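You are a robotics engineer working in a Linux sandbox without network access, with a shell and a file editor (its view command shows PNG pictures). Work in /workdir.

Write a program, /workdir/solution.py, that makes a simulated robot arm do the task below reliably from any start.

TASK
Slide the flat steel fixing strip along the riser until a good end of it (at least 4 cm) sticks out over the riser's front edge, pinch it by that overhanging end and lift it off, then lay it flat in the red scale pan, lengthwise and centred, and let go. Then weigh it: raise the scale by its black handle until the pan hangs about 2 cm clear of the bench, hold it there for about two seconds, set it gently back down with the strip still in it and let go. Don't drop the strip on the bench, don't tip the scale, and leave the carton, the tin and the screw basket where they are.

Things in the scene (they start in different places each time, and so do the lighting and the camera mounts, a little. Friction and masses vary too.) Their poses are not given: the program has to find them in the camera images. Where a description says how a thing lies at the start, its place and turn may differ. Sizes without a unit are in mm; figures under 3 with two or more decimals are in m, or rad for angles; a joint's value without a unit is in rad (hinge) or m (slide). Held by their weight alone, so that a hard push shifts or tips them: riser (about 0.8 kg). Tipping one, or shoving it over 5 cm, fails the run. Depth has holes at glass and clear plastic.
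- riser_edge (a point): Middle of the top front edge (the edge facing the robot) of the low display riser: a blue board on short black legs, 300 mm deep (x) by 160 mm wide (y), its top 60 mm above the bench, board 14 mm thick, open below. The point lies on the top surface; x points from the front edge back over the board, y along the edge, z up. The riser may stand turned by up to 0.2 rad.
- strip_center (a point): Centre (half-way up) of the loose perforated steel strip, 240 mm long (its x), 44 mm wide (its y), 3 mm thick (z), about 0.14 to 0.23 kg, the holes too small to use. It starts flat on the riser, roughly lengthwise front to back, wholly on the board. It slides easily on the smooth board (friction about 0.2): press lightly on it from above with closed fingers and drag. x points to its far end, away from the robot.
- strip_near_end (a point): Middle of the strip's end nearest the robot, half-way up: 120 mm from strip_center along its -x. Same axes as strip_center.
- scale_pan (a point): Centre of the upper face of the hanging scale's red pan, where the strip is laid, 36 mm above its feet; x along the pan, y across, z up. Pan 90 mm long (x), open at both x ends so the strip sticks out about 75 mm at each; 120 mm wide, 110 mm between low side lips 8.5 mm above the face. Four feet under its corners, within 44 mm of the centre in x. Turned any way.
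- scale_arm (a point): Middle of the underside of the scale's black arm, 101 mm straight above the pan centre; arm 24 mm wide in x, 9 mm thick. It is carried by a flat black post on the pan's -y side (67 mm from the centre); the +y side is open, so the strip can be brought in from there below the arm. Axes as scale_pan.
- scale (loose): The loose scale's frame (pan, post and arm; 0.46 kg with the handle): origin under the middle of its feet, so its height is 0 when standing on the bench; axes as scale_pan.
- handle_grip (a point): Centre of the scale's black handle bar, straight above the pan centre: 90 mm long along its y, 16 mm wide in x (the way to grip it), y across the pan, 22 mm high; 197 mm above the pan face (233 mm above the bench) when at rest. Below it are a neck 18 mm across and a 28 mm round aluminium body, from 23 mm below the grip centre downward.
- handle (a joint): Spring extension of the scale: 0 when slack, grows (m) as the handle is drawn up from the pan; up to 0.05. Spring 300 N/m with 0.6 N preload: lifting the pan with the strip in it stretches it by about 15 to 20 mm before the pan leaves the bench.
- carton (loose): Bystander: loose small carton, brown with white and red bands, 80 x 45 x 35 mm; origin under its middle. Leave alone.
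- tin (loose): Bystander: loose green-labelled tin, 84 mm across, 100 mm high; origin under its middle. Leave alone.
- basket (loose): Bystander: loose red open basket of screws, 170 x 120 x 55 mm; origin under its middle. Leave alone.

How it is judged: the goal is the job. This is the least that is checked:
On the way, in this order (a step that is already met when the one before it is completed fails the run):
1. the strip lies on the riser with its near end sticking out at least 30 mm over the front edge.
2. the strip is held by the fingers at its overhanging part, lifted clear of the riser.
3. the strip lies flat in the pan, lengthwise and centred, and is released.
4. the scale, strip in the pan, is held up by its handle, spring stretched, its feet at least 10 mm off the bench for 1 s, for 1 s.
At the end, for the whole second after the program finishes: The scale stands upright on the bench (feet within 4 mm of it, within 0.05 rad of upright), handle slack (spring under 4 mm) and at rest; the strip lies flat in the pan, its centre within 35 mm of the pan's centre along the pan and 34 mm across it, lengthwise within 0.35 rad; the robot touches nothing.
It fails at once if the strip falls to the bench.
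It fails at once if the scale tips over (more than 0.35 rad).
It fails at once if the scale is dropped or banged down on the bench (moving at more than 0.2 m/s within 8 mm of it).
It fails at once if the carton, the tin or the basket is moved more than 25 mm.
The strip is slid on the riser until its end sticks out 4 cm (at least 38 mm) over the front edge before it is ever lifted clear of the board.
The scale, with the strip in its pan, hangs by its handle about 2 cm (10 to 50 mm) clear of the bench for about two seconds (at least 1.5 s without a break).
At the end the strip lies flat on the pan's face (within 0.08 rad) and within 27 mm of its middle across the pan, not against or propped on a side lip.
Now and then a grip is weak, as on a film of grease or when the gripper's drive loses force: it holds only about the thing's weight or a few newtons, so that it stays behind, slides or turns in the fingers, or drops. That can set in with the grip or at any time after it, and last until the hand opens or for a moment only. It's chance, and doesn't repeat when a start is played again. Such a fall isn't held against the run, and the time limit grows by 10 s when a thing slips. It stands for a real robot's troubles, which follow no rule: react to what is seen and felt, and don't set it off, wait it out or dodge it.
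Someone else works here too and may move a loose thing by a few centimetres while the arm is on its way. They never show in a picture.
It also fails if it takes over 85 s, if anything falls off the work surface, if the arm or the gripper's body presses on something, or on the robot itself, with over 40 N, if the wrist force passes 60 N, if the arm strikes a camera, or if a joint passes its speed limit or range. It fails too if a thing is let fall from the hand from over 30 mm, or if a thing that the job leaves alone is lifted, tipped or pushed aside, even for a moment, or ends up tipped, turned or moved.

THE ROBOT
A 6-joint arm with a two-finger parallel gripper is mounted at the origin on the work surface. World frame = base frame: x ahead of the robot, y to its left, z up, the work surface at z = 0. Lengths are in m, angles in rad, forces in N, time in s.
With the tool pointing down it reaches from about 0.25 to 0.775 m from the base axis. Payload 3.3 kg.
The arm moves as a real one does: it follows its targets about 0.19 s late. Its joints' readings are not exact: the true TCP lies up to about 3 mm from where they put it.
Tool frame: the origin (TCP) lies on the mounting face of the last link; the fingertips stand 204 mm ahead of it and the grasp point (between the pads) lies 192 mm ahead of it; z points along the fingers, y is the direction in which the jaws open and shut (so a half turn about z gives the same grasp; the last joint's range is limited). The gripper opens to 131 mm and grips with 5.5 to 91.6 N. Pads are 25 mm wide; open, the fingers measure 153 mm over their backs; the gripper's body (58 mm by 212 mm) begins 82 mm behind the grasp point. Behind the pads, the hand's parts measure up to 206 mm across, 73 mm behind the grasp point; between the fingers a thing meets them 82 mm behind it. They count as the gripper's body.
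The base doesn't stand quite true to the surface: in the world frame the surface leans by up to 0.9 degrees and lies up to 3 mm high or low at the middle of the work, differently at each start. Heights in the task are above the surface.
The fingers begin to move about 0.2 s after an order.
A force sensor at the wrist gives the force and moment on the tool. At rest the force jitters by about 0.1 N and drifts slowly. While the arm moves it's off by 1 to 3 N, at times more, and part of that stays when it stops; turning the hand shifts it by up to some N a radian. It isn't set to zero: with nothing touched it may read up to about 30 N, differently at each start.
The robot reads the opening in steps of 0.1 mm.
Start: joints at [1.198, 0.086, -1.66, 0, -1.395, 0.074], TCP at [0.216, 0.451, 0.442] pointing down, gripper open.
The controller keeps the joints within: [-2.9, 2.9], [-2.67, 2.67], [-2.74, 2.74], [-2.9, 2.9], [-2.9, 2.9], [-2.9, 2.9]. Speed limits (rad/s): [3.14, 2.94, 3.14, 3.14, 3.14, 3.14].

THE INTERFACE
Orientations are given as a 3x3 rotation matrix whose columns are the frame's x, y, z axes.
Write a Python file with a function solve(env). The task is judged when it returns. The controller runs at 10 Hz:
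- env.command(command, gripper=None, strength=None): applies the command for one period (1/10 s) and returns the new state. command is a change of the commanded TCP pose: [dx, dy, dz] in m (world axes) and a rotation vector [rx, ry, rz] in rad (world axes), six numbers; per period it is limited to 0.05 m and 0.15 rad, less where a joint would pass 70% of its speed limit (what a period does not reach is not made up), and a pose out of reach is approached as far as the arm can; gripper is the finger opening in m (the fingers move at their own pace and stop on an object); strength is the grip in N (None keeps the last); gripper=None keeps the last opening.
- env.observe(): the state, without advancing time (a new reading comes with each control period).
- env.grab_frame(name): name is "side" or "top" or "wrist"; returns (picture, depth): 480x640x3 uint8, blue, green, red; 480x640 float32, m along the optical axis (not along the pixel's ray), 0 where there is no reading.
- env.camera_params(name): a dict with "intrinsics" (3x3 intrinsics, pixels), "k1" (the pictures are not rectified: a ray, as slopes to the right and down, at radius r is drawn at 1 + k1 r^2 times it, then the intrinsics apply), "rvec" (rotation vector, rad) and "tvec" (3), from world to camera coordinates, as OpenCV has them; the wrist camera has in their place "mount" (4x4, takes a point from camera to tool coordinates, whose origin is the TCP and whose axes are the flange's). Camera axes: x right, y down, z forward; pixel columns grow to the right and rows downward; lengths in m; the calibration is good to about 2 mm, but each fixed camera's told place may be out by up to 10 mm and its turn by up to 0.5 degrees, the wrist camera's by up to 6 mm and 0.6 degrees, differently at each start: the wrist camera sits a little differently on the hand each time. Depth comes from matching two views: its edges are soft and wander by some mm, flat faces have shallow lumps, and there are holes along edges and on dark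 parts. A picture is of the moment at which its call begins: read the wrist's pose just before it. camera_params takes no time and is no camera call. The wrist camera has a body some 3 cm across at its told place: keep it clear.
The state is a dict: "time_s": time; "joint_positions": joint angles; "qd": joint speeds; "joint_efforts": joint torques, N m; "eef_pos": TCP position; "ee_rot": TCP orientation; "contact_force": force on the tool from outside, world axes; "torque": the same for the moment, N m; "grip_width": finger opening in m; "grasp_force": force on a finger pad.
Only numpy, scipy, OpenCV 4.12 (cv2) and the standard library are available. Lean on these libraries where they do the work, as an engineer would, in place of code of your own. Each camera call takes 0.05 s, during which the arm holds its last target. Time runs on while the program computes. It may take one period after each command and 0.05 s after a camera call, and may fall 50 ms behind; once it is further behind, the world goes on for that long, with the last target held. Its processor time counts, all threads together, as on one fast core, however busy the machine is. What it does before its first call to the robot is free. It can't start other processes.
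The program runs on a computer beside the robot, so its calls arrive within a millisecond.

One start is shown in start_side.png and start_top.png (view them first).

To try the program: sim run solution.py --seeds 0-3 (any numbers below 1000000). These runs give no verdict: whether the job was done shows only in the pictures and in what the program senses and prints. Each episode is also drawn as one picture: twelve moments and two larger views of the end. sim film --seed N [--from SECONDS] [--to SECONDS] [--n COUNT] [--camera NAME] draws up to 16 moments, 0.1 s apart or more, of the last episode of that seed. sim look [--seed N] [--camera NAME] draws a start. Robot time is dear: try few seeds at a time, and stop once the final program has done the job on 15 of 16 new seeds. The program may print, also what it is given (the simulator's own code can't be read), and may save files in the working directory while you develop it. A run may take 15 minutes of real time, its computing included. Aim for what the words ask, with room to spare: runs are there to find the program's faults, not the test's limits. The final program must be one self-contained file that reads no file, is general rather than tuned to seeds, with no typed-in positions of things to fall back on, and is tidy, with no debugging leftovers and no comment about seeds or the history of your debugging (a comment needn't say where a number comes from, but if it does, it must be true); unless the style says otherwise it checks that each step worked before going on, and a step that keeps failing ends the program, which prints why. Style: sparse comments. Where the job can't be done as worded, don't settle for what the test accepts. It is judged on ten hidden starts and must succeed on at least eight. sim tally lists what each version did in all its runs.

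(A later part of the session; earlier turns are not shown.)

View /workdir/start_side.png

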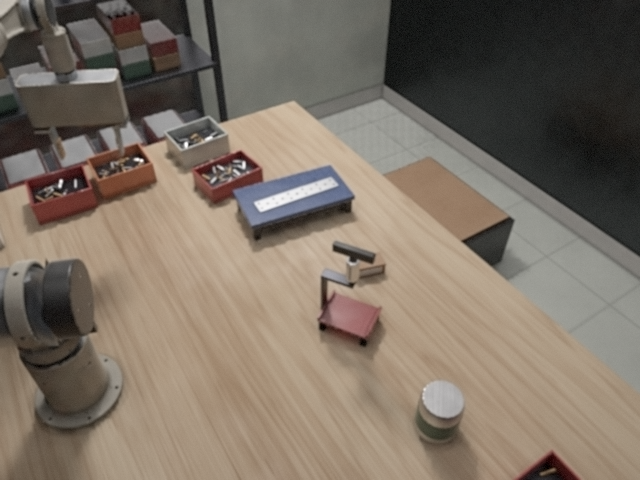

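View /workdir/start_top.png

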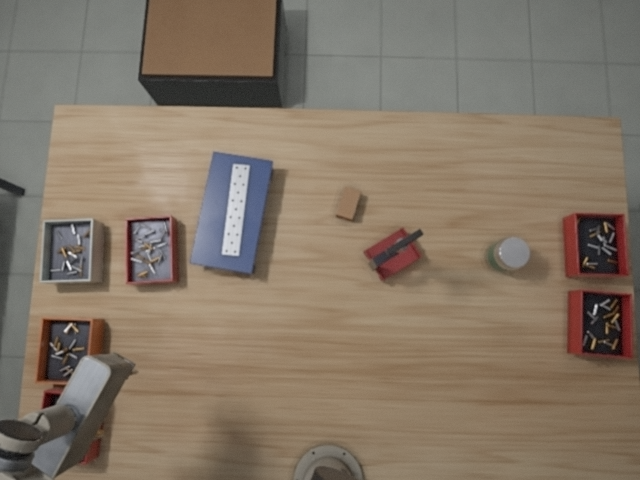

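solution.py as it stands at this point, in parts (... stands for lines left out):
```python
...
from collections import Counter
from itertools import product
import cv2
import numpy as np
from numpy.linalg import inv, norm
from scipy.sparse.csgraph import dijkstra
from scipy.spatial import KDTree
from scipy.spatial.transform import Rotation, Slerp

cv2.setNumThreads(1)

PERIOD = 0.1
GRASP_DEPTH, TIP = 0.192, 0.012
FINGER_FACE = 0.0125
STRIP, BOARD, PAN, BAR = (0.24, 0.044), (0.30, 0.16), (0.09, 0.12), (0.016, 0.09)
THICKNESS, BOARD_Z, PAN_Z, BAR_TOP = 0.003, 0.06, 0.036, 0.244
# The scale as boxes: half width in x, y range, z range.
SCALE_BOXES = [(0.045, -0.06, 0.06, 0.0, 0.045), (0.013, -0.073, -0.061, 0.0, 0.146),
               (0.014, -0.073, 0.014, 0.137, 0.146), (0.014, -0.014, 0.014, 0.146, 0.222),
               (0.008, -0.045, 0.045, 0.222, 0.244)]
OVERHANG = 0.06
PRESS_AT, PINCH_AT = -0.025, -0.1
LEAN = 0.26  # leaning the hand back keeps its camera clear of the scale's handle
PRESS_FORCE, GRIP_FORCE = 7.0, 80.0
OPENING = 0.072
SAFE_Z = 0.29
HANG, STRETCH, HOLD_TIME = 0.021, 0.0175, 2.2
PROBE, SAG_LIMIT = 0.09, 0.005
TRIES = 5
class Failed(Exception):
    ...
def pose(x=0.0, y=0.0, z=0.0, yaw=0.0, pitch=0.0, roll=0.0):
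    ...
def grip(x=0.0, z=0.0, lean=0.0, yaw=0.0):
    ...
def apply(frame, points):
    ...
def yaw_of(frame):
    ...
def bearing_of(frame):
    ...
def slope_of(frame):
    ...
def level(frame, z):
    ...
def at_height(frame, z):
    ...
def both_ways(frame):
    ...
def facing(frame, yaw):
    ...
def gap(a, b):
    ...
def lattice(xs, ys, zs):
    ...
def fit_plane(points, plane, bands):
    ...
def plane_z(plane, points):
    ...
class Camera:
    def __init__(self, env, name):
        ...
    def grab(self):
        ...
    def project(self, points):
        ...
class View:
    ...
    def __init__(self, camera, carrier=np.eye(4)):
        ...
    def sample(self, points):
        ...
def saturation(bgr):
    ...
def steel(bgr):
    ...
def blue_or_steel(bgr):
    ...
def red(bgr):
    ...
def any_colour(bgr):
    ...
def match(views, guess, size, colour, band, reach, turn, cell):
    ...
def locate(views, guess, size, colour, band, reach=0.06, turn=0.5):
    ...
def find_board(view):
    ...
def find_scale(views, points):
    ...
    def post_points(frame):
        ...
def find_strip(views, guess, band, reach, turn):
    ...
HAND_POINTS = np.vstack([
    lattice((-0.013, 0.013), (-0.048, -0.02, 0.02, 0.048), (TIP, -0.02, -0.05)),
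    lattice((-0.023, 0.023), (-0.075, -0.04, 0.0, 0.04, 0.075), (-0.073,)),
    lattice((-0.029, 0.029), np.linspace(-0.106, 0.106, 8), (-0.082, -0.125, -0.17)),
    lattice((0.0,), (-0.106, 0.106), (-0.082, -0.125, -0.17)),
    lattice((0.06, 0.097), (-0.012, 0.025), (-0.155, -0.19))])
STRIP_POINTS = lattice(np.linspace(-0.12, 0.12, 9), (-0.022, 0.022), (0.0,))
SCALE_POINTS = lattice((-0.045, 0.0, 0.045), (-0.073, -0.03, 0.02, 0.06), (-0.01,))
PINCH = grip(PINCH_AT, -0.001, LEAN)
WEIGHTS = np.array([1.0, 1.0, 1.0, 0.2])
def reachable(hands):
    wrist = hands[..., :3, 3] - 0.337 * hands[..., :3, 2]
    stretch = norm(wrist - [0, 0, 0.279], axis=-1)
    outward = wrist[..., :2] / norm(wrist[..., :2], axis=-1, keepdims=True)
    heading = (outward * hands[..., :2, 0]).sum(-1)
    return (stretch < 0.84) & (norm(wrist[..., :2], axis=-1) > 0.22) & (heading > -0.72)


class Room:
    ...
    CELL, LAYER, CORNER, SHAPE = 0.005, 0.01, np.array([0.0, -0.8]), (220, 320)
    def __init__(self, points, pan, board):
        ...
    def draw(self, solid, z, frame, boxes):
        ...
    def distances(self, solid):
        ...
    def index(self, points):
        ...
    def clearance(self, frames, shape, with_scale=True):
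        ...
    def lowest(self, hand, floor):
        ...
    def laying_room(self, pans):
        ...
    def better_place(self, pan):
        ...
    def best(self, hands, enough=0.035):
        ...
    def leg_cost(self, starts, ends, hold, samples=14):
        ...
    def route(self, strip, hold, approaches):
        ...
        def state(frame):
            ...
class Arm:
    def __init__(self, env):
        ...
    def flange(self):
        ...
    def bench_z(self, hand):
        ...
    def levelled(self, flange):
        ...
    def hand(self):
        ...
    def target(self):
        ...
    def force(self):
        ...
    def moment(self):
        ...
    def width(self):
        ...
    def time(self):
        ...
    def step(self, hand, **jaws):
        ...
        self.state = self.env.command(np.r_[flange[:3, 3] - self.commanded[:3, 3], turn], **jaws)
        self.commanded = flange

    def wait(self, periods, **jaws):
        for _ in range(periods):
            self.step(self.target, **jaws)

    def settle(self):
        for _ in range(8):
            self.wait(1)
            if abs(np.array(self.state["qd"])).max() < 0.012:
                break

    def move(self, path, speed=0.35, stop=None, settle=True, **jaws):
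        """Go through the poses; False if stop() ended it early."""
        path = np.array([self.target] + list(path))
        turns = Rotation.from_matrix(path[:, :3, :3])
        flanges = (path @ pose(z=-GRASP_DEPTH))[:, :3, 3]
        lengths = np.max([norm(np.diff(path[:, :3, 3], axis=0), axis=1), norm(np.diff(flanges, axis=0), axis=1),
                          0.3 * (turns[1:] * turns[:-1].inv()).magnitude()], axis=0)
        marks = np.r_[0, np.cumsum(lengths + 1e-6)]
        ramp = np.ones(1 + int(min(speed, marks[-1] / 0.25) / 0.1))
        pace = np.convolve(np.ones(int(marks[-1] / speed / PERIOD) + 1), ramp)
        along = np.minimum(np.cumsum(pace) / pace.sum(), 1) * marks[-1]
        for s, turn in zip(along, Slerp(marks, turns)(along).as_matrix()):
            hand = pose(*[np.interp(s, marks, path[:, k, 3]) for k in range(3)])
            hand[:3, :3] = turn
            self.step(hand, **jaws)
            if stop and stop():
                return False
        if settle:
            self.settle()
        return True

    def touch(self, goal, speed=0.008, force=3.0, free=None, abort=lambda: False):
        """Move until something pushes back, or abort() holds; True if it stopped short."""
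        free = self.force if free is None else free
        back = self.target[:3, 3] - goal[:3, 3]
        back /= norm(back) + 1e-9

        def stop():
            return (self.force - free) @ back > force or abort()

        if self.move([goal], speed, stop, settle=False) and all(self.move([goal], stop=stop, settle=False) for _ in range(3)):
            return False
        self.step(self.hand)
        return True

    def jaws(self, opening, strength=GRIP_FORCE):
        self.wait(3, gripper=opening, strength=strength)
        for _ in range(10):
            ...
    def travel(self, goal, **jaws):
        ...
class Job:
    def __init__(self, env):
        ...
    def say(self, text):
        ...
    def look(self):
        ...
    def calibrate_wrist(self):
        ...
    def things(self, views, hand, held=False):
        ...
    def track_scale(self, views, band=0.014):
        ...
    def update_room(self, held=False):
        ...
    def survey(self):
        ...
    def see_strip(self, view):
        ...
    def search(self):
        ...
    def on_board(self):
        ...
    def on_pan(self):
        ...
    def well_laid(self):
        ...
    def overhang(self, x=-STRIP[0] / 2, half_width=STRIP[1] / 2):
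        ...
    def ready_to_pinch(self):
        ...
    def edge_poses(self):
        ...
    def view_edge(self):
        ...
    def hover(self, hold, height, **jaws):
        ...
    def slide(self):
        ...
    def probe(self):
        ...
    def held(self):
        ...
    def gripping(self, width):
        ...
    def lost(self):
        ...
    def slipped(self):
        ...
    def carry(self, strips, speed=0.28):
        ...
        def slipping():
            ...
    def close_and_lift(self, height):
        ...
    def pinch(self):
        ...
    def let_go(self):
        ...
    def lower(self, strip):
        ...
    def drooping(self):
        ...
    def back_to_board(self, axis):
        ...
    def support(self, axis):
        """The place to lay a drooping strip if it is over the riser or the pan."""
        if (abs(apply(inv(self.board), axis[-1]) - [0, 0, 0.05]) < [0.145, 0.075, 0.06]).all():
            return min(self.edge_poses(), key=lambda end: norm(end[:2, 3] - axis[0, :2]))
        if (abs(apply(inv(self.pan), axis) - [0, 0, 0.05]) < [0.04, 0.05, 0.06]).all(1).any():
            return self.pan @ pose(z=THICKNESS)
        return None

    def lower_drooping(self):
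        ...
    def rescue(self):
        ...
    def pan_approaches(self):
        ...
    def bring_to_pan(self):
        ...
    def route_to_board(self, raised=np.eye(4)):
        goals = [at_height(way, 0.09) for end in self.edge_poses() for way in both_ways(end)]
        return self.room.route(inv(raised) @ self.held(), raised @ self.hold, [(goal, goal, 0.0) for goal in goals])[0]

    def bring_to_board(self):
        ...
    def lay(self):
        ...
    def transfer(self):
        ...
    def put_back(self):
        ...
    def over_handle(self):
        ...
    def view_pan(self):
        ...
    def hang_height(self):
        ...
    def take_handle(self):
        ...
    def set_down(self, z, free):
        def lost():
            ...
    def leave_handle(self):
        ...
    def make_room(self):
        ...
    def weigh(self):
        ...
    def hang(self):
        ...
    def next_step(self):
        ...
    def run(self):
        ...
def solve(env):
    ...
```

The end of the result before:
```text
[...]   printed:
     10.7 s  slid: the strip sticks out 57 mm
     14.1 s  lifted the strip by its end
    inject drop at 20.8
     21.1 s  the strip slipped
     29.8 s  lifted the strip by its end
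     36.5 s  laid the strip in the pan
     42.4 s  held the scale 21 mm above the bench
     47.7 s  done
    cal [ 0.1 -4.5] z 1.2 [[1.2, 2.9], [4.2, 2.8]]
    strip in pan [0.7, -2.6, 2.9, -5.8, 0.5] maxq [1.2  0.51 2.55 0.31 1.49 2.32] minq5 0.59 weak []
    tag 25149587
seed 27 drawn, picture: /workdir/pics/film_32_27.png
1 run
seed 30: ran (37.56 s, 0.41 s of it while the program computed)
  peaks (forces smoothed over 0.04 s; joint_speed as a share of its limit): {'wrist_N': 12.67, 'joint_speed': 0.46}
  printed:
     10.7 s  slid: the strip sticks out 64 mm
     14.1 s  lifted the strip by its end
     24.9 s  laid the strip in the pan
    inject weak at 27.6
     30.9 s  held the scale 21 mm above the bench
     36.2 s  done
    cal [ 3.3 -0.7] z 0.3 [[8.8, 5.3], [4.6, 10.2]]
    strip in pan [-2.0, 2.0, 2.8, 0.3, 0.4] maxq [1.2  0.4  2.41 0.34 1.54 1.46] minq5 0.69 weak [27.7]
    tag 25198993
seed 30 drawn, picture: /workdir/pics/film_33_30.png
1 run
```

```bash
cd /workdir; cat > drift.py <<'E'
import pickle,sys,numpy as np
from scipy.spatial.transform import Rotation as R
for tag in sys.argv[1:]:
    log=pickle.load(open(f'data/{tag}.pkl','rb'))['log']; p=log[0][0]['eef_pos'].copy(); r=R.from_matrix(log[0][0]['ee_rot']); out=[]
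    for s,c,g,ph in log:
        p=p+c[:3]; r=R.from_rotvec(c[3:])*r
        if abs(s['qd']).max()>1.7: print(tag,ph,round(s['time_s'],1),s['qd'].round(1),s['eef_pos'].round(2),np.linalg.norm(c[3:]).round(3))
        if abs(s['qd']).max()<.012 and not c.any(): out.append((round(np.linalg.norm(p-s['eef_pos'])*1000,1),round((r*R.from_matrix(s['ee_rot']).inv()).magnitude()*1000)))
    out=np.array(out); print(tag,'median',np.median(out,0),'max',out.max(0),'last',out[-1])
E
python3 drift.py 25149587 25085560 25198993 25027969
```

```text
25149587 carry 18.2 [-0.7 -0.5 -0.3  0.2  0.3 -1.8] [ 0.31 -0.02  0.27] 0.093
25149587 carry 18.3 [-0.8 -0.4 -0.2  0.3  0.3 -1.9] [ 0.3  -0.04  0.27] 0.093
25149587 carry 18.4 [-0.9 -0.2 -0.1  0.4  0.3 -2.1] [ 0.29 -0.06  0.27] 0.093
25149587 carry 18.5 [-1.  -0.1 -0.   0.5  0.2 -2.1] [ 0.28 -0.08  0.27] 0.093
25149587 carry 18.6 [-1.   0.   0.   0.6  0.2 -2.2] [ 0.27 -0.11  0.27] 0.093
25149587 carry 18.7 [-1.   0.2  0.1  0.6  0.1 -2.2] [ 0.27 -0.13  0.26] 0.093
25149587 carry 18.8 [-1.   0.4  0.3  0.6  0.1 -2.2] [ 0.26 -0.15  0.26] 0.093
25149587 carry 18.9 [-0.9  0.5  0.3  0.6  0.  -2. ] [ 0.26 -0.17  0.26] 0.062
25149587 median [11.7 42. ] max [12.7 44. ] last [11.6 42. ]
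25085560 carry 24.9 [-1.  -0.   0.   0.5 -0.1 -1.8] [0.29 0.01 0.26] 0.063
25085560 carry 25.0 [-1.1  0.1  0.1  0.5 -0.2 -2. ] [ 0.29 -0.02  0.26] 0.063
25085560 carry 25.1 [-1.1  0.2  0.2  0.5 -0.2 -2. ] [ 0.29 -0.05  0.26] 0.065
25085560 carry 25.2 [-1.1  0.4  0.3  0.4 -0.2 -1.9] [ 0.29 -0.07  0.26] 0.066
25085560 carry 25.3 [-1.   0.5  0.3  0.3 -0.2 -1.8] [ 0.29 -0.1   0.26] 0.066
25085560 median [0.6 1. ] max [3.2 4. ] last [0.5 0. ]
25198993 median [0.6 1. ] max [3.1 7. ] last [0.6 1. ]
25027969 median [0.7 1. ] max [3.6 7. ] last [0.5 1. ]
```

```bash
cd /workdir; python3 - <<'E'
s=open('solution.py').read()
def rep(a,b):
    global s
    assert s.count(a)==1,a
    s=s.replace(a,b)
def between(a,b,new):
    global s
    i=s.index(a); j=s.index(b,i); s=s[:i]+new+s[j:]
between("    def settle","    def touch",'''    def settle(self):
        """Wait for the arm to stop, and make up any motion that the controller left out."""
        for _ in range(8):
            self.wait(1)
            if abs(np.array(self.state["qd"])).max() < 0.012:
                break
        if gap(self.hand, self.target) > 0.004:
            self.wait(4)
            if gap(self.hand, self.target) > 0.004:
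                goal, self.commanded = self.target, self.flange()
                self.move([goal], 0.05, settle=False)
                self.wait(4)

    def move(self, path, speed=0.35, stop=None, settle=True, **jaws):
        """Go through the poses; False if stop() ended it early."""
        path = np.array([self.target] + list(path))
        turns = Rotation.from_matrix(path[:, :3, :3])
        wrists = (path @ pose(z=-WRIST_DEPTH))[:, :3, 3]
        last_joint = np.unwrap(np.arctan2(wrists[:, 1], wrists[:, 0]) - np.arctan2(path[:, 1, 0], path[:, 0, 0]))
        lengths = np.max([norm(np.diff(path[:, :3, 3], axis=0), axis=1), norm(np.diff(wrists, axis=0), axis=1),
                          0.3 * (turns[1:] * turns[:-1].inv()).magnitude(), 0.22 * abs(np.diff(last_joint))], axis=0)
        marks = np.r_[0, np.cumsum(lengths + 1e-6)]
        ramp = np.ones(1 + int(min(speed, marks[-1] / 0.25) / 0.1))
        pace = np.convolve(np.ones(int(marks[-1] / speed / PERIOD) + 1), ramp)
        along = np.minimum(np.cumsum(pace) / pace.sum(), 1) * marks[-1]
        for s, turn in zip(along, Slerp(marks, turns)(along).as_matrix()):
            hand = pose(*[np.interp(s, marks, path[:, k, 3]) for k in range(3)])
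            hand[:3, :3] = turn
            self.step(hand, **jaws)
            if stop and stop():
                return False
        if settle:
            self.settle()
        return True

''')
rep("GRASP_DEPTH, TIP = 0.192, 0.012","GRASP_DEPTH, TIP = 0.192, 0.012\nWRIST_DEPTH, SHOULDER_Z, REACH = 0.337, 0.279, 0.84")
rep("- 0.337 * hands","- WRIST_DEPTH * hands"); rep("[0, 0, 0.279]","[0, 0, SHOULDER_Z]"); rep("(stretch < 0.84)","(stretch < REACH)")
rep("goals = [at_height(way, 0.09) for end in self.edge_poses() for way in both_ways(end)]","goals = [at_height(end, 0.09) for end in self.edge_poses()]")
rep('''        if (abs(apply(inv(self.board), axis[-1]) - [0, 0, 0.05]) < [0.145, 0.075, 0.06]).all():
''','''        lengthwise = abs(yaw_of(inv(self.board) @ self.held())) < 0.8
        if lengthwise and (abs(apply(inv(self.board), axis[-1]) - [0, 0, 0.05]) < [0.145, 0.075, 0.06]).all():
''')
rep('''        if self.move([goal], speed, stop, settle=False) and all(self.move([goal], stop=stop, settle=False) for _ in range(3)):
            return False
''','''        # The repeats keep watch while the arm catches up with its target.
        if all(self.move([goal], speed, stop, settle=False) for _ in range(4)):
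            return False
''')
open('solution.py','w').write(s)
E
awk 'length>120' solution.py; sed -n '/^class Job/,$p' solution.py
```

```text
class Job:
    def __init__(self, env):
        self.wrist = Camera(env, "wrist")
        self.fixed = [Camera(env, "top"), Camera(env, "side")]
        self.arm = Arm(env)
        self.board = self.pan = self.strip = self.room = None
        self.hold = self.rest = None
        self.z_known = self.cramped = False

    def say(self, text):
        print(f"{self.arm.time:5.1f} s  {text}")

    def look(self):
        view = View(self.wrist, self.arm.flange() @ pose(z=GRASP_DEPTH))
        self.arm.floor = view.floor
        return view

    def calibrate_wrist(self):
        """Shift the camera's mount so that it sees the open fingers where they are."""
        points = apply(self.wrist.mount, self.wrist.grab()[1].reshape(-1, 3))
        errors = []
        for y in (-self.arm.width / 2, self.arm.width / 2):
            finger = points[(abs(points - [0, y, -0.017]) < [0.03, 0.02, 0.015]).all(1)]
            if len(finger) > 100:
                face = np.percentile(finger[:, 0], 85)
                errors.append([face - FINGER_FACE, np.median(finger[finger[:, 0] < face - 0.006, 1]) - y])
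        if errors:
            self.wrist.mount = pose(*-np.mean(errors, 0)) @ self.wrist.mount

    def things(self, views, hand, held=False):
        """The points that stand above the bench, without the robot and what it holds."""
        found = []
        for view in views:
            cloud = view.cloud
            x, y, z = cv2.split(cv2.transform(cloud, inv(hand)[:3]))
            robot = (abs(x) < 0.035) & (abs(y) < self.arm.width / 2 + 0.03) & (z < TIP + 0.005)
            robot |= (abs(x - 0.025) < 0.08) & (abs(y) < 0.125) & (z < -0.06)
            robot |= (cloud[..., 2] > 0.27) | (np.hypot(cloud[..., 0], cloud[..., 1]) < 0.2)
            if self.strip is not None:
                x, y, z = cv2.split(cv2.transform(cloud, inv(hand @ inv(self.hold) if held else self.strip)[:3]))
                robot |= (abs(x) < 0.135) & (abs(y) < 0.037) & (abs(z) < 0.02)
            height = np.nan_to_num(cloud[..., 2])
            smeared = cv2.dilate(height, np.ones((9, 9))) - height > 0.04
            keep = (cv2.dilate(np.uint8(robot), np.ones((9, 9))) == 0) & (height > 0.015) & ~smeared
            points = cloud[keep]
            found.append(points[np.hypot(points[:, 0], points[:, 1]) < 0.95])
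        return np.vstack(found)

    def track_scale(self, views, band=0.014):
        pan, share = locate(views, self.pan, PAN, red, band, 0.07)
        if share > 0.15:
            self.pan = pan
        return share > 0.15

    def update_room(self, held=False):
        views = [View(camera) for camera in self.fixed]
        self.track_scale(views)
        self.room = Room(self.things(views, self.arm.hand, held), self.pan, self.board)

    def survey(self):
        self.calibrate_wrist()
        views, start = [View(camera) for camera in self.fixed], self.arm.hand
        seen = [board for board in map(find_board, views) if board is not None]
        if not seen:
            raise Failed("the riser is not to be seen")
        self.arm.move([at_height(start, SAFE_Z), seen[0] @ grip(-0.12, 0.17, LEAN)])
        close = self.look()
        self.board, share = locate([close], seen[0], BOARD, blue_or_steel, 0.006, 0.05, 0.2)
        if share < 0.5:
            raise Failed("the riser is not where the fixed cameras show it")
        # The riser ties the fixed cameras to the wrist camera.
        for view in views:
            board, share = locate([view], self.board, BOARD, blue_or_steel, 0.012, 0.035, 0.05)
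            if share > 0.5:
                shift = self.board[:3, 3] - board[:3, 3]
                view.camera.mount = pose(*shift) @ view.camera.mount
                view.cloud += shift
        points = self.things(views, start)
        self.pan = find_scale(views, points)
        self.room = Room(points, self.pan, self.board)
        self.strip = find_strip([close], self.board @ pose(z=THICKNESS), 0.008, 0.1, 0.9)
        if self.strip is None:
            raise Failed("the strip is not on the riser")

    def see_strip(self, view):
        strip = find_strip([view], self.strip, 0.012, 0.06, 0.5)
        if strip is not None:
            self.strip = strip
        return strip is not None

    def search(self):
        """Find the strip wherever it lies, from above where it was last."""
        for _ in range(2):
            over = facing(level(self.strip, SAFE_Z), bearing_of(self.strip))
            self.arm.travel(over @ grip(-0.03, lean=LEAN), gripper=OPENING)
            view = self.look()
            self.track_scale([view], 0.01)
            strip = find_strip([view], level(self.strip, 0.035), 0.045, 0.15, np.pi / 2)
            if strip is not None:
                self.strip = strip
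                return
            strip = find_strip([View(self.fixed[0])], level(self.strip, 0.035), 0.045, 0.3, np.pi / 2)
            if strip is not None:
                self.strip = strip
        raise Failed("the strip is not to be seen")

    def on_board(self):
        x, y, z = (inv(self.board) @ self.strip)[:3, 3]
        return abs(x) < 0.15 and abs(y) < 0.08 and abs(z) < 0.008 and slope_of(self.strip) < 0.05

    def on_pan(self):
        x, y, z = (inv(self.pan) @ self.strip)[:3, 3]
        return abs(x) < 0.05 and abs(y) < 0.065 and abs(z) < 0.02 and abs(self.strip[2, 0]) < 0.12

    def well_laid(self):
        strip = facing(inv(self.pan) @ self.strip, 0.0)
        centred = (abs(strip[:3, 3]) < [0.022, 0.018, 0.008]).all()
        return centred and abs(yaw_of(strip)) < 0.2 and slope_of(strip) < 0.06

    def overhang(self, x=-STRIP[0] / 2, half_width=STRIP[1] / 2):
        """How far a line across the strip, by default its near end, is out over the front edge."""
        strip = facing(inv(self.board) @ self.strip, 0.0)
        return -apply(strip, lattice((x,), (-half_width, half_width), (0.0,)))[:, 0].max() - BOARD[0] / 2

    def ready_to_pinch(self):
        return self.overhang() > 0.046 and self.overhang(PINCH_AT + 0.017, OPENING / 2 + 0.01) > 0.005

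    def edge_poses(self):
        return [self.board @ pose(-0.03 - OVERHANG, y, THICKNESS) for y in (0.0, 0.025, -0.025)]

    def view_edge(self):
        """Look at the strip on the riser from above its near end."""
        self.strip = facing(self.strip, yaw_of(self.board))
        self.arm.move([pose(z=0.02) @ self.arm.target, self.strip @ grip(PINCH_AT, 0.1, LEAN)], gripper=OPENING)
        if not self.see_strip(self.look()):
            self.search()

    def hover(self, hold, height, **jaws):
        """Bring the hand above its hold on the strip, following the strip if it has been moved."""
        for _ in range(TRIES):
            before = self.strip
            self.arm.move([pose(z=height) @ before @ hold], **jaws)
            if not self.see_strip(self.look()):
                return False
            if gap(before, self.strip) < 0.01:
                return True
        return False

    def slide(self):
        arm = self.arm
        self.strip = facing(self.strip, yaw_of(self.board))
        holds = [grip(PRESS_AT, TIP, yaw=yaw) for yaw in (0.0, np.pi / 2, -np.pi / 2)]
        hold = holds[self.room.best([pose(z=0.01) @ self.strip @ hold for hold in holds])]
        if not self.hover(hold, 0.03, gripper=0.0, strength=30.0):
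            return self.search()
        # A strip that lies askew may stay so, and then has to come out further.
        askew = min(abs(yaw_of(inv(self.board) @ self.strip)), 0.5)
        ends = [end @ pose(-0.03 * askew) for end in self.edge_poses()]
        end = ends[self.room.best([end @ grip(PINCH_AT, 0.025, LEAN) for end in ends])]
        press = level(self.strip, BOARD_Z + THICKNESS) @ hold
        arm.move([pose(z=0.004 if self.z_known else 0.011) @ press], 0.15)
        free = arm.force[2]
        if not arm.touch(pose(z=-0.014) @ press):
            arm.move([pose(z=0.03) @ press])
            return self.search()
        arm.z_error += arm.hand[2, 3] - press[2, 3]
        self.z_known = True
        sink = -0.0006
        turns = Slerp([0, 1], Rotation.from_matrix([press[:3, :3], (end @ hold)[:3, :3]]))
        steps = int(gap(press, end @ hold) / 0.006) + 4
        for share in (1 - np.cos(np.linspace(0, np.pi, steps + 1))) / 2:
            hand = pose(*(1 - share) * press[:3, 3] + share * (end @ hold)[:3, 3])
            hand[:3, :3] = turns(share).as_matrix()
            sink += np.clip((PRESS_FORCE - arm.force[2] + free) * 4e-5, -5e-4, 3e-4)
            arm.step(pose(z=-sink) @ hand)
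        arm.wait(2)
        arm.move([pose(z=0.012) @ arm.target], 0.1, settle=False)
        self.strip = end
        self.view_edge()
        self.say(f"slid: the strip sticks out {1000 * self.overhang():.0f} mm")

    def probe(self):
        """The height of the held strip ahead of the fingers, in the frame where it should be."""
        to_strip = self.hold @ self.wrist.mount
        spots = lattice(self.hold[0, 3] + PROBE + np.linspace(-0.012, 0.012, 9), np.linspace(-0.01, 0.01, 7), (0.0,))
        pixels = self.wrist.project(apply(inv(to_strip), spots))[None]
        seen = cv2.remap(self.wrist.grab()[1], pixels, None, cv2.INTER_NEAREST)[0]
        heights = apply(to_strip, seen[np.isfinite(seen[:, 2])])[:, 2]
        return np.median(heights) if len(heights) else -1.0

    def held(self):
        return self.arm.target @ inv(self.hold)

    def gripping(self, width):
        return abs(self.arm.width - width) < 0.004

    def lost(self):
        return not self.gripping(STRIP[1])

    def slipped(self):
        return self.lost() or abs(self.probe() - self.rest) > SAG_LIMIT

    def carry(self, strips, speed=0.28):
        """Move the held strip through the poses; False if it slips."""
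        moment = self.arm.moment

        def slipping():
            felt = abs(self.arm.moment - moment) > 0.09 or self.lost()
            return felt and self.slipped()

        return self.arm.move([strip @ self.hold for strip in strips], speed, slipping) and not self.slipped()

    def close_and_lift(self, height):
        """Grip the strip where the hand is and lift it; if it stays behind, let go again."""
        arm = self.arm
        arm.jaws(0.0)
        closed = arm.target
        hold = inv(self.strip) @ closed
        self.hold = grip(hold[0, 3], hold[2, 3], np.arcsin(hold[2, 0]))
        self.rest = self.probe()
        arm.move([pose(z=0.018) @ closed], 0.08)
        if not self.slipped() and (height <= self.held()[2, 3] or self.carry([level(self.strip, height)], 0.15)):
            return True
        self.say("the grip did not hold")
        if not self.lost():
            arm.move([pose(z=0.018) @ closed], 0.1, self.lost)
            arm.touch(pose(z=0.003) @ closed, 0.015, 6.0, abort=self.lost)
        arm.jaws(OPENING)
        return False

    def pinch(self):
        """Take the strip by its free end, across its edges."""
        if not self.hover(PINCH, 0.03, gripper=OPENING):
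            return False
        if self.on_board() and not self.ready_to_pinch():
            return False
        self.arm.move([pose(z=0.018) @ self.strip @ PINCH], 0.1, settle=False)
        if self.arm.touch(self.strip @ PINCH, 0.04, 5.0):
            self.say("the fingers met something on the way down")
            return False
        return self.close_and_lift(0.0)

    def let_go(self):
        self.arm.jaws(OPENING)
        self.arm.move([self.arm.target @ pose(z=-0.035)], 0.2, settle=False)

    def lower(self, strip):
        """Put the held strip down at the pose and let go."""
        sag = np.clip((self.rest - self.probe()) / PROBE, -0.06, 0.06)
        hand = strip @ self.hold @ pose(pitch=sag)
        self.arm.move([pose(z=0.008) @ hand], 0.12)
        self.arm.touch(pose(z=-0.003) @ hand, 0.01, 2.0)
        self.strip = strip
        self.let_go()

    def drooping(self):
        """Points along the slipped strip from its middle to its far end."""
        droop = np.arctan2(self.rest - self.probe(), PROBE + 0.01)
        pivot = self.arm.hand @ inv(self.hold) @ pose(self.hold[0, 3], pitch=droop)
        return apply(pivot, lattice(np.linspace(0.0, 0.11, 9) - self.hold[0, 3], (0.0,), (0.0,)))

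    def back_to_board(self, axis):
        """Carry a strip that has turned in the fingers over the riser, if the grip is firm again."""
        raised = pose(z=max(self.held()[2, 3] - axis[-1, 2], 0.0))
        if raised[2, 3] > 0.13:
            return
        self.rest, level_rest = self.probe(), self.rest
        if self.carry([pose(z=0.02) @ self.held()], 0.08):
            path = self.route_to_board(raised)
            if path is not None and not self.carry([raised @ strip for strip in path]):
                self.arm.settle()
        self.rest = level_rest

    def support(self, axis):
        """The place to lay a drooping strip if it is over the riser or the pan."""
        lengthwise = abs(yaw_of(inv(self.board) @ self.held())) < 0.8
        if lengthwise and (abs(apply(inv(self.board), axis[-1]) - [0, 0, 0.05]) < [0.145, 0.075, 0.06]).all():
            return min(self.edge_poses(), key=lambda end: norm(end[:2, 3] - axis[0, :2]))
        if (abs(apply(inv(self.pan), axis) - [0, 0, 0.05]) < [0.04, 0.05, 0.06]).all(1).any():
            return self.pan @ pose(z=THICKNESS)
        return None

    def lower_drooping(self):
        arm, axis = self.arm, self.drooping()
        place = self.support(axis)
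        if place is None:
            # The far end stays where it is while the strip comes level.
            here = level(self.held(), THICKNESS)
            back = here @ pose(apply(inv(here), axis[-1])[0] - 0.11)
            free = self.room.clearance(at_height(back @ self.hold, arm.target[2, 3]), HAND_POINTS) > 0.015
            self.strip = back if free else here
        else:
            self.strip = facing(place, yaw_of(self.held()))
        hand = self.strip @ self.hold
        # A light grip lets the strip turn in the fingers as it comes down.
        arm.move([at_height(hand, arm.target[2, 3])], 0.15, self.lost, strength=12.0)
        z = max(hand[2, 3], TIP + 0.008)
        z = self.room.lowest(arm.target, z) if place is None else z
        if not arm.touch(at_height(arm.target, z + 0.008), 0.06, 7.0, abort=self.lost):
            arm.touch(at_height(arm.target, z), 0.012, 7.0, abort=self.lost)

    def rescue(self):
        """The strip has slipped: put it down on the best support, and find it again."""
        self.say("the strip slipped")
        self.arm.settle()
        if not self.lost():
            self.track_scale([self.look()], 0.01)
            axis = self.drooping()
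            if self.support(axis) is None:
                self.back_to_board(axis)
        self.strip = self.held()
        if not self.lost():
            self.lower_drooping()
        self.let_go()
        self.search()

    def pan_approaches(self):
        for strip, z in product(both_ways(self.pan), (0.07, 0.118)):
            room = self.room.clearance(strip @ self.hold, HAND_POINTS)
            extra = 2 * np.clip(1 - room / 0.06, 0, 1) ** 2 + 4 * (z - 0.07) if room > 0.005 else np.inf
            # The goal stays short of the pan's middle, in case the scale is moved meanwhile.
            goal, *entries = [pose(*aside * self.pan[:3, 1]) @ level(strip, z) @ pose(-back) for back, aside
                              in ((0.015, 0.025), (0.0, 0.12), (0.07, 0.12), (0.15, 0.08), (0.2, 0.02))]
            yield from ((entry, goal, extra) for entry in entries)

    def bring_to_pan(self):
        goal = None
        for _ in range(TRIES):
            before = self.pan
            self.update_room(held=True)
            if goal is not None and gap(before, self.pan) < 0.015:
                return self.lay() if self.carry([self.pan @ inv(before) @ goal], 0.15) else self.rescue()
            path, goal = self.room.route(self.held(), self.hold, list(self.pan_approaches()))
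            if path is None:
                self.cramped = True
                return self.bring_to_board()
            if not self.carry(path):
                return self.rescue()
        raise Failed("the scale keeps moving")

    def route_to_board(self, raised=np.eye(4)):
        goals = [at_height(end, 0.09) for end in self.edge_poses()]
        return self.room.route(inv(raised) @ self.held(), raised @ self.hold, [(goal, goal, 0.0) for goal in goals])[0]

    def bring_to_board(self):
        path = self.route_to_board()
        if path is None:
            raise Failed("there is no free way to carry the strip")
        if not self.carry(path):
            return self.rescue()
        self.lower(at_height(path[-1], BOARD_Z + THICKNESS))
        self.view_edge()

    def lay(self):
        for _ in range(TRIES):
            held = self.held()
            if not self.track_scale([self.look()], 0.01):
                self.update_room(held=True)
            if self.room.laying_room(self.pan) < 0.008:
                self.update_room(held=True)
                self.cramped = True
                return self.bring_to_board()
            goal = facing(self.pan, yaw_of(held)) @ pose(z=THICKNESS)
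            over = at_height(goal, held[2, 3])
            if gap(over, held) < 0.01:
                break
            if not self.carry([over], 0.15):
                return self.rescue()
        self.lower(goal)
        self.view_pan()
        self.say("laid the strip in the pan")

    def transfer(self):
        """Pinch the strip's free end, on the riser or askew in the pan, and lay it in the pan."""
        from_board = self.on_board()
        if from_board:
            self.strip = facing(self.strip, yaw_of(self.board))
        else:
            self.update_room()
            ends = both_ways(self.strip)
            self.strip = ends[self.room.best([end @ PINCH for end in ends], 0.06)]
        if self.arm.target[2, 3] > 0.2:
            self.arm.travel(pose(z=0.1) @ self.strip @ PINCH)
        if not self.pinch():
            return self.view_edge() if from_board else self.search()
        self.say("lifted the strip by its end")
        return self.bring_to_pan() if from_board else self.lay()

    def put_back(self):
        """Pick up a fallen strip and lay it on the riser again."""
        arm = self.arm
        self.update_room()
        ways = both_ways(facing(self.strip, bearing_of(self.strip)))
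        options = [(way, grip(x, TIP - THICKNESS)) for x in (0.0, -0.03, -0.06, -0.085, -0.105) for way in ways]
        self.strip, hold = options[self.room.best([way @ hold for way, hold in options], 0.02)]
        arm.travel(pose(z=0.08) @ self.strip @ hold, gripper=OPENING)
        if not self.hover(hold, 0.03):
            return self.search()
        hand = (level(self.strip, THICKNESS) if self.strip[2, 3] < 0.006 else self.strip) @ hold
        hand[:3, :3] = pose(pitch=-arm.floor[0], roll=arm.floor[1])[:3, :3] @ hand[:3, :3]
        arm.move([hand @ pose(z=-0.006)], 0.12, gripper=0.062)
        arm.touch(hand @ pose(z=0.006), 0.006, 2.5)
        # Fingers that shut fast ride up over the thin edge.
        for opening in np.arange(0.052, 0.037, -0.002):
            arm.wait(1, gripper=opening, strength=15.0)
        arm.wait(3)
        if not self.close_and_lift(0.09):
            return self.search()
        self.say("picked the strip up again")
        self.bring_to_board()

    def over_handle(self):
        hand = facing(level(self.pan, SAFE_Z) @ pose(yaw=np.pi / 2), bearing_of(self.pan)) @ grip()
        if gap(self.arm.target, hand) > 0.05:
            self.arm.travel(hand, gripper=OPENING)

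    def view_pan(self):
        self.over_handle()
        view = self.look()
        self.track_scale([view], 0.01)
        if not self.see_strip(view):
            self.search()

    def hang_height(self):
        """How far the strip, and so the pan, is above its place of rest."""
        view = self.look()
        spots = lattice(np.r_[-0.1:-0.04:12j, 0.04:0.1:12j], np.linspace(-0.012, 0.012, 7), (0.0,))
        bgr, seen = view.sample(apply(self.strip, spots)[None])
        heights = seen[(steel(bgr) > 0) & (abs(seen[..., 2] - 0.07) < 0.05)][:, 2]
        return np.median(heights) - self.strip[2, 3] if len(heights) > 10 else 0.0

    def take_handle(self):
        arm = self.arm
        self.over_handle()
        for _ in range(TRIES):
            view = self.look()
            self.track_scale([view], 0.01)
            top = at_height(self.pan, BAR_TOP)
            bar, share = locate([view], top, BAR, any_colour, 0.012, 0.015, 0.1)
            hand = facing(top @ pose((inv(top) @ bar)[0, 3], yaw=np.pi / 2), yaw_of(arm.target)) @ grip(z=-0.008)
            over = pose(z=0.035) @ hand
            if share > 0.3 and gap(arm.target, over) < 0.006:
                if arm.touch(hand, 0.06, 5.0):
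                    return False
                arm.jaws(0.0)
                return self.gripping(BAR[0])
            arm.move([over], 0.2)
        return False

    def set_down(self, z, free):
        def lost():
            return not self.gripping(BAR[0])

        # Below the first stage the fingers may meet a handle that has slid down in them.
        for above, speed in ((0.023, 0.02), (0.001, 0.01)):
            if lost() or self.arm.touch(at_height(self.arm.target, z + above), speed, 2.5, free, lost):
                break

    def leave_handle(self):
        self.arm.jaws(OPENING)
        self.arm.move([at_height(self.arm.target, SAFE_Z)], 0.2)

    def make_room(self):
        """Shift the empty scale by its handle to where the strip can lie centred in it."""
        arm = self.arm
        self.cramped = False
        if self.take_handle():
            rest, free = arm.target, arm.force
            shift = self.room.better_place(self.pan) @ inv(self.pan)
            arm.move([pose(z=0.028) @ rest], 0.04)
            loaded = arm.force[2]
            if loaded < free[2] - 2.5:
                arm.move([shift @ arm.target], 0.06, lambda: arm.force[2] > loaded + 2.5 or not self.gripping(BAR[0]))
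                self.pan = level(arm.target @ inv(rest) @ self.pan, PAN_Z)
            self.set_down(rest[2, 3], free)
        self.leave_handle()
        self.track_scale([self.look()], 0.01)
        self.say(f"moved the scale: {1000 * self.room.laying_room(self.pan):.0f} mm of room for the strip")

    def weigh(self):
        arm = self.arm
        weighed = False
        if self.take_handle():
            rest, free = arm.target, arm.force
            weighed = self.hang()
            self.set_down(rest[2, 3], free)
        self.leave_handle()
        self.view_pan()
        if not weighed:
            self.say("the scale did not stay up")
        return weighed

    def hang(self):
        arm = self.arm
        self.see_strip(self.look())
        arm.move([pose(z=STRETCH + HANG) @ arm.target], 0.04)
        height = self.hang_height()
        if height > 0.008 and abs(height - HANG) > 0.004:
            arm.move([pose(z=HANG - height) @ arm.target], 0.04)
        since = arm.time
        while arm.time - since < HOLD_TIME:
            height = self.hang_height()
            if height < 0.014 or not self.gripping(BAR[0]):
                return False
            arm.wait(2)
        self.say(f"held the scale {1000 * height:.0f} mm above the bench")
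        return True

    def next_step(self):
        if self.well_laid():
            return self.weigh
        if not self.on_board():
            return self.transfer if self.on_pan() else self.put_back
        if not self.ready_to_pinch():
            return self.slide
        self.update_room()
        return self.make_room if self.cramped or self.room.laying_room(self.pan) < 0.025 else self.transfer

    def run(self):
        self.survey()
        tries, weighed = Counter(), False
        while not (weighed and self.well_laid()):
            step = self.next_step()
            tries[step] += 1
            if tries[step] > TRIES:
                raise Failed(f"the step '{step.__name__}' keeps failing")
            weighed = bool(step())
        self.say("done")


def solve(env):
    try:
        Job(env).run()
    except Failed as reason:
        print("Stopped:", reason)
```

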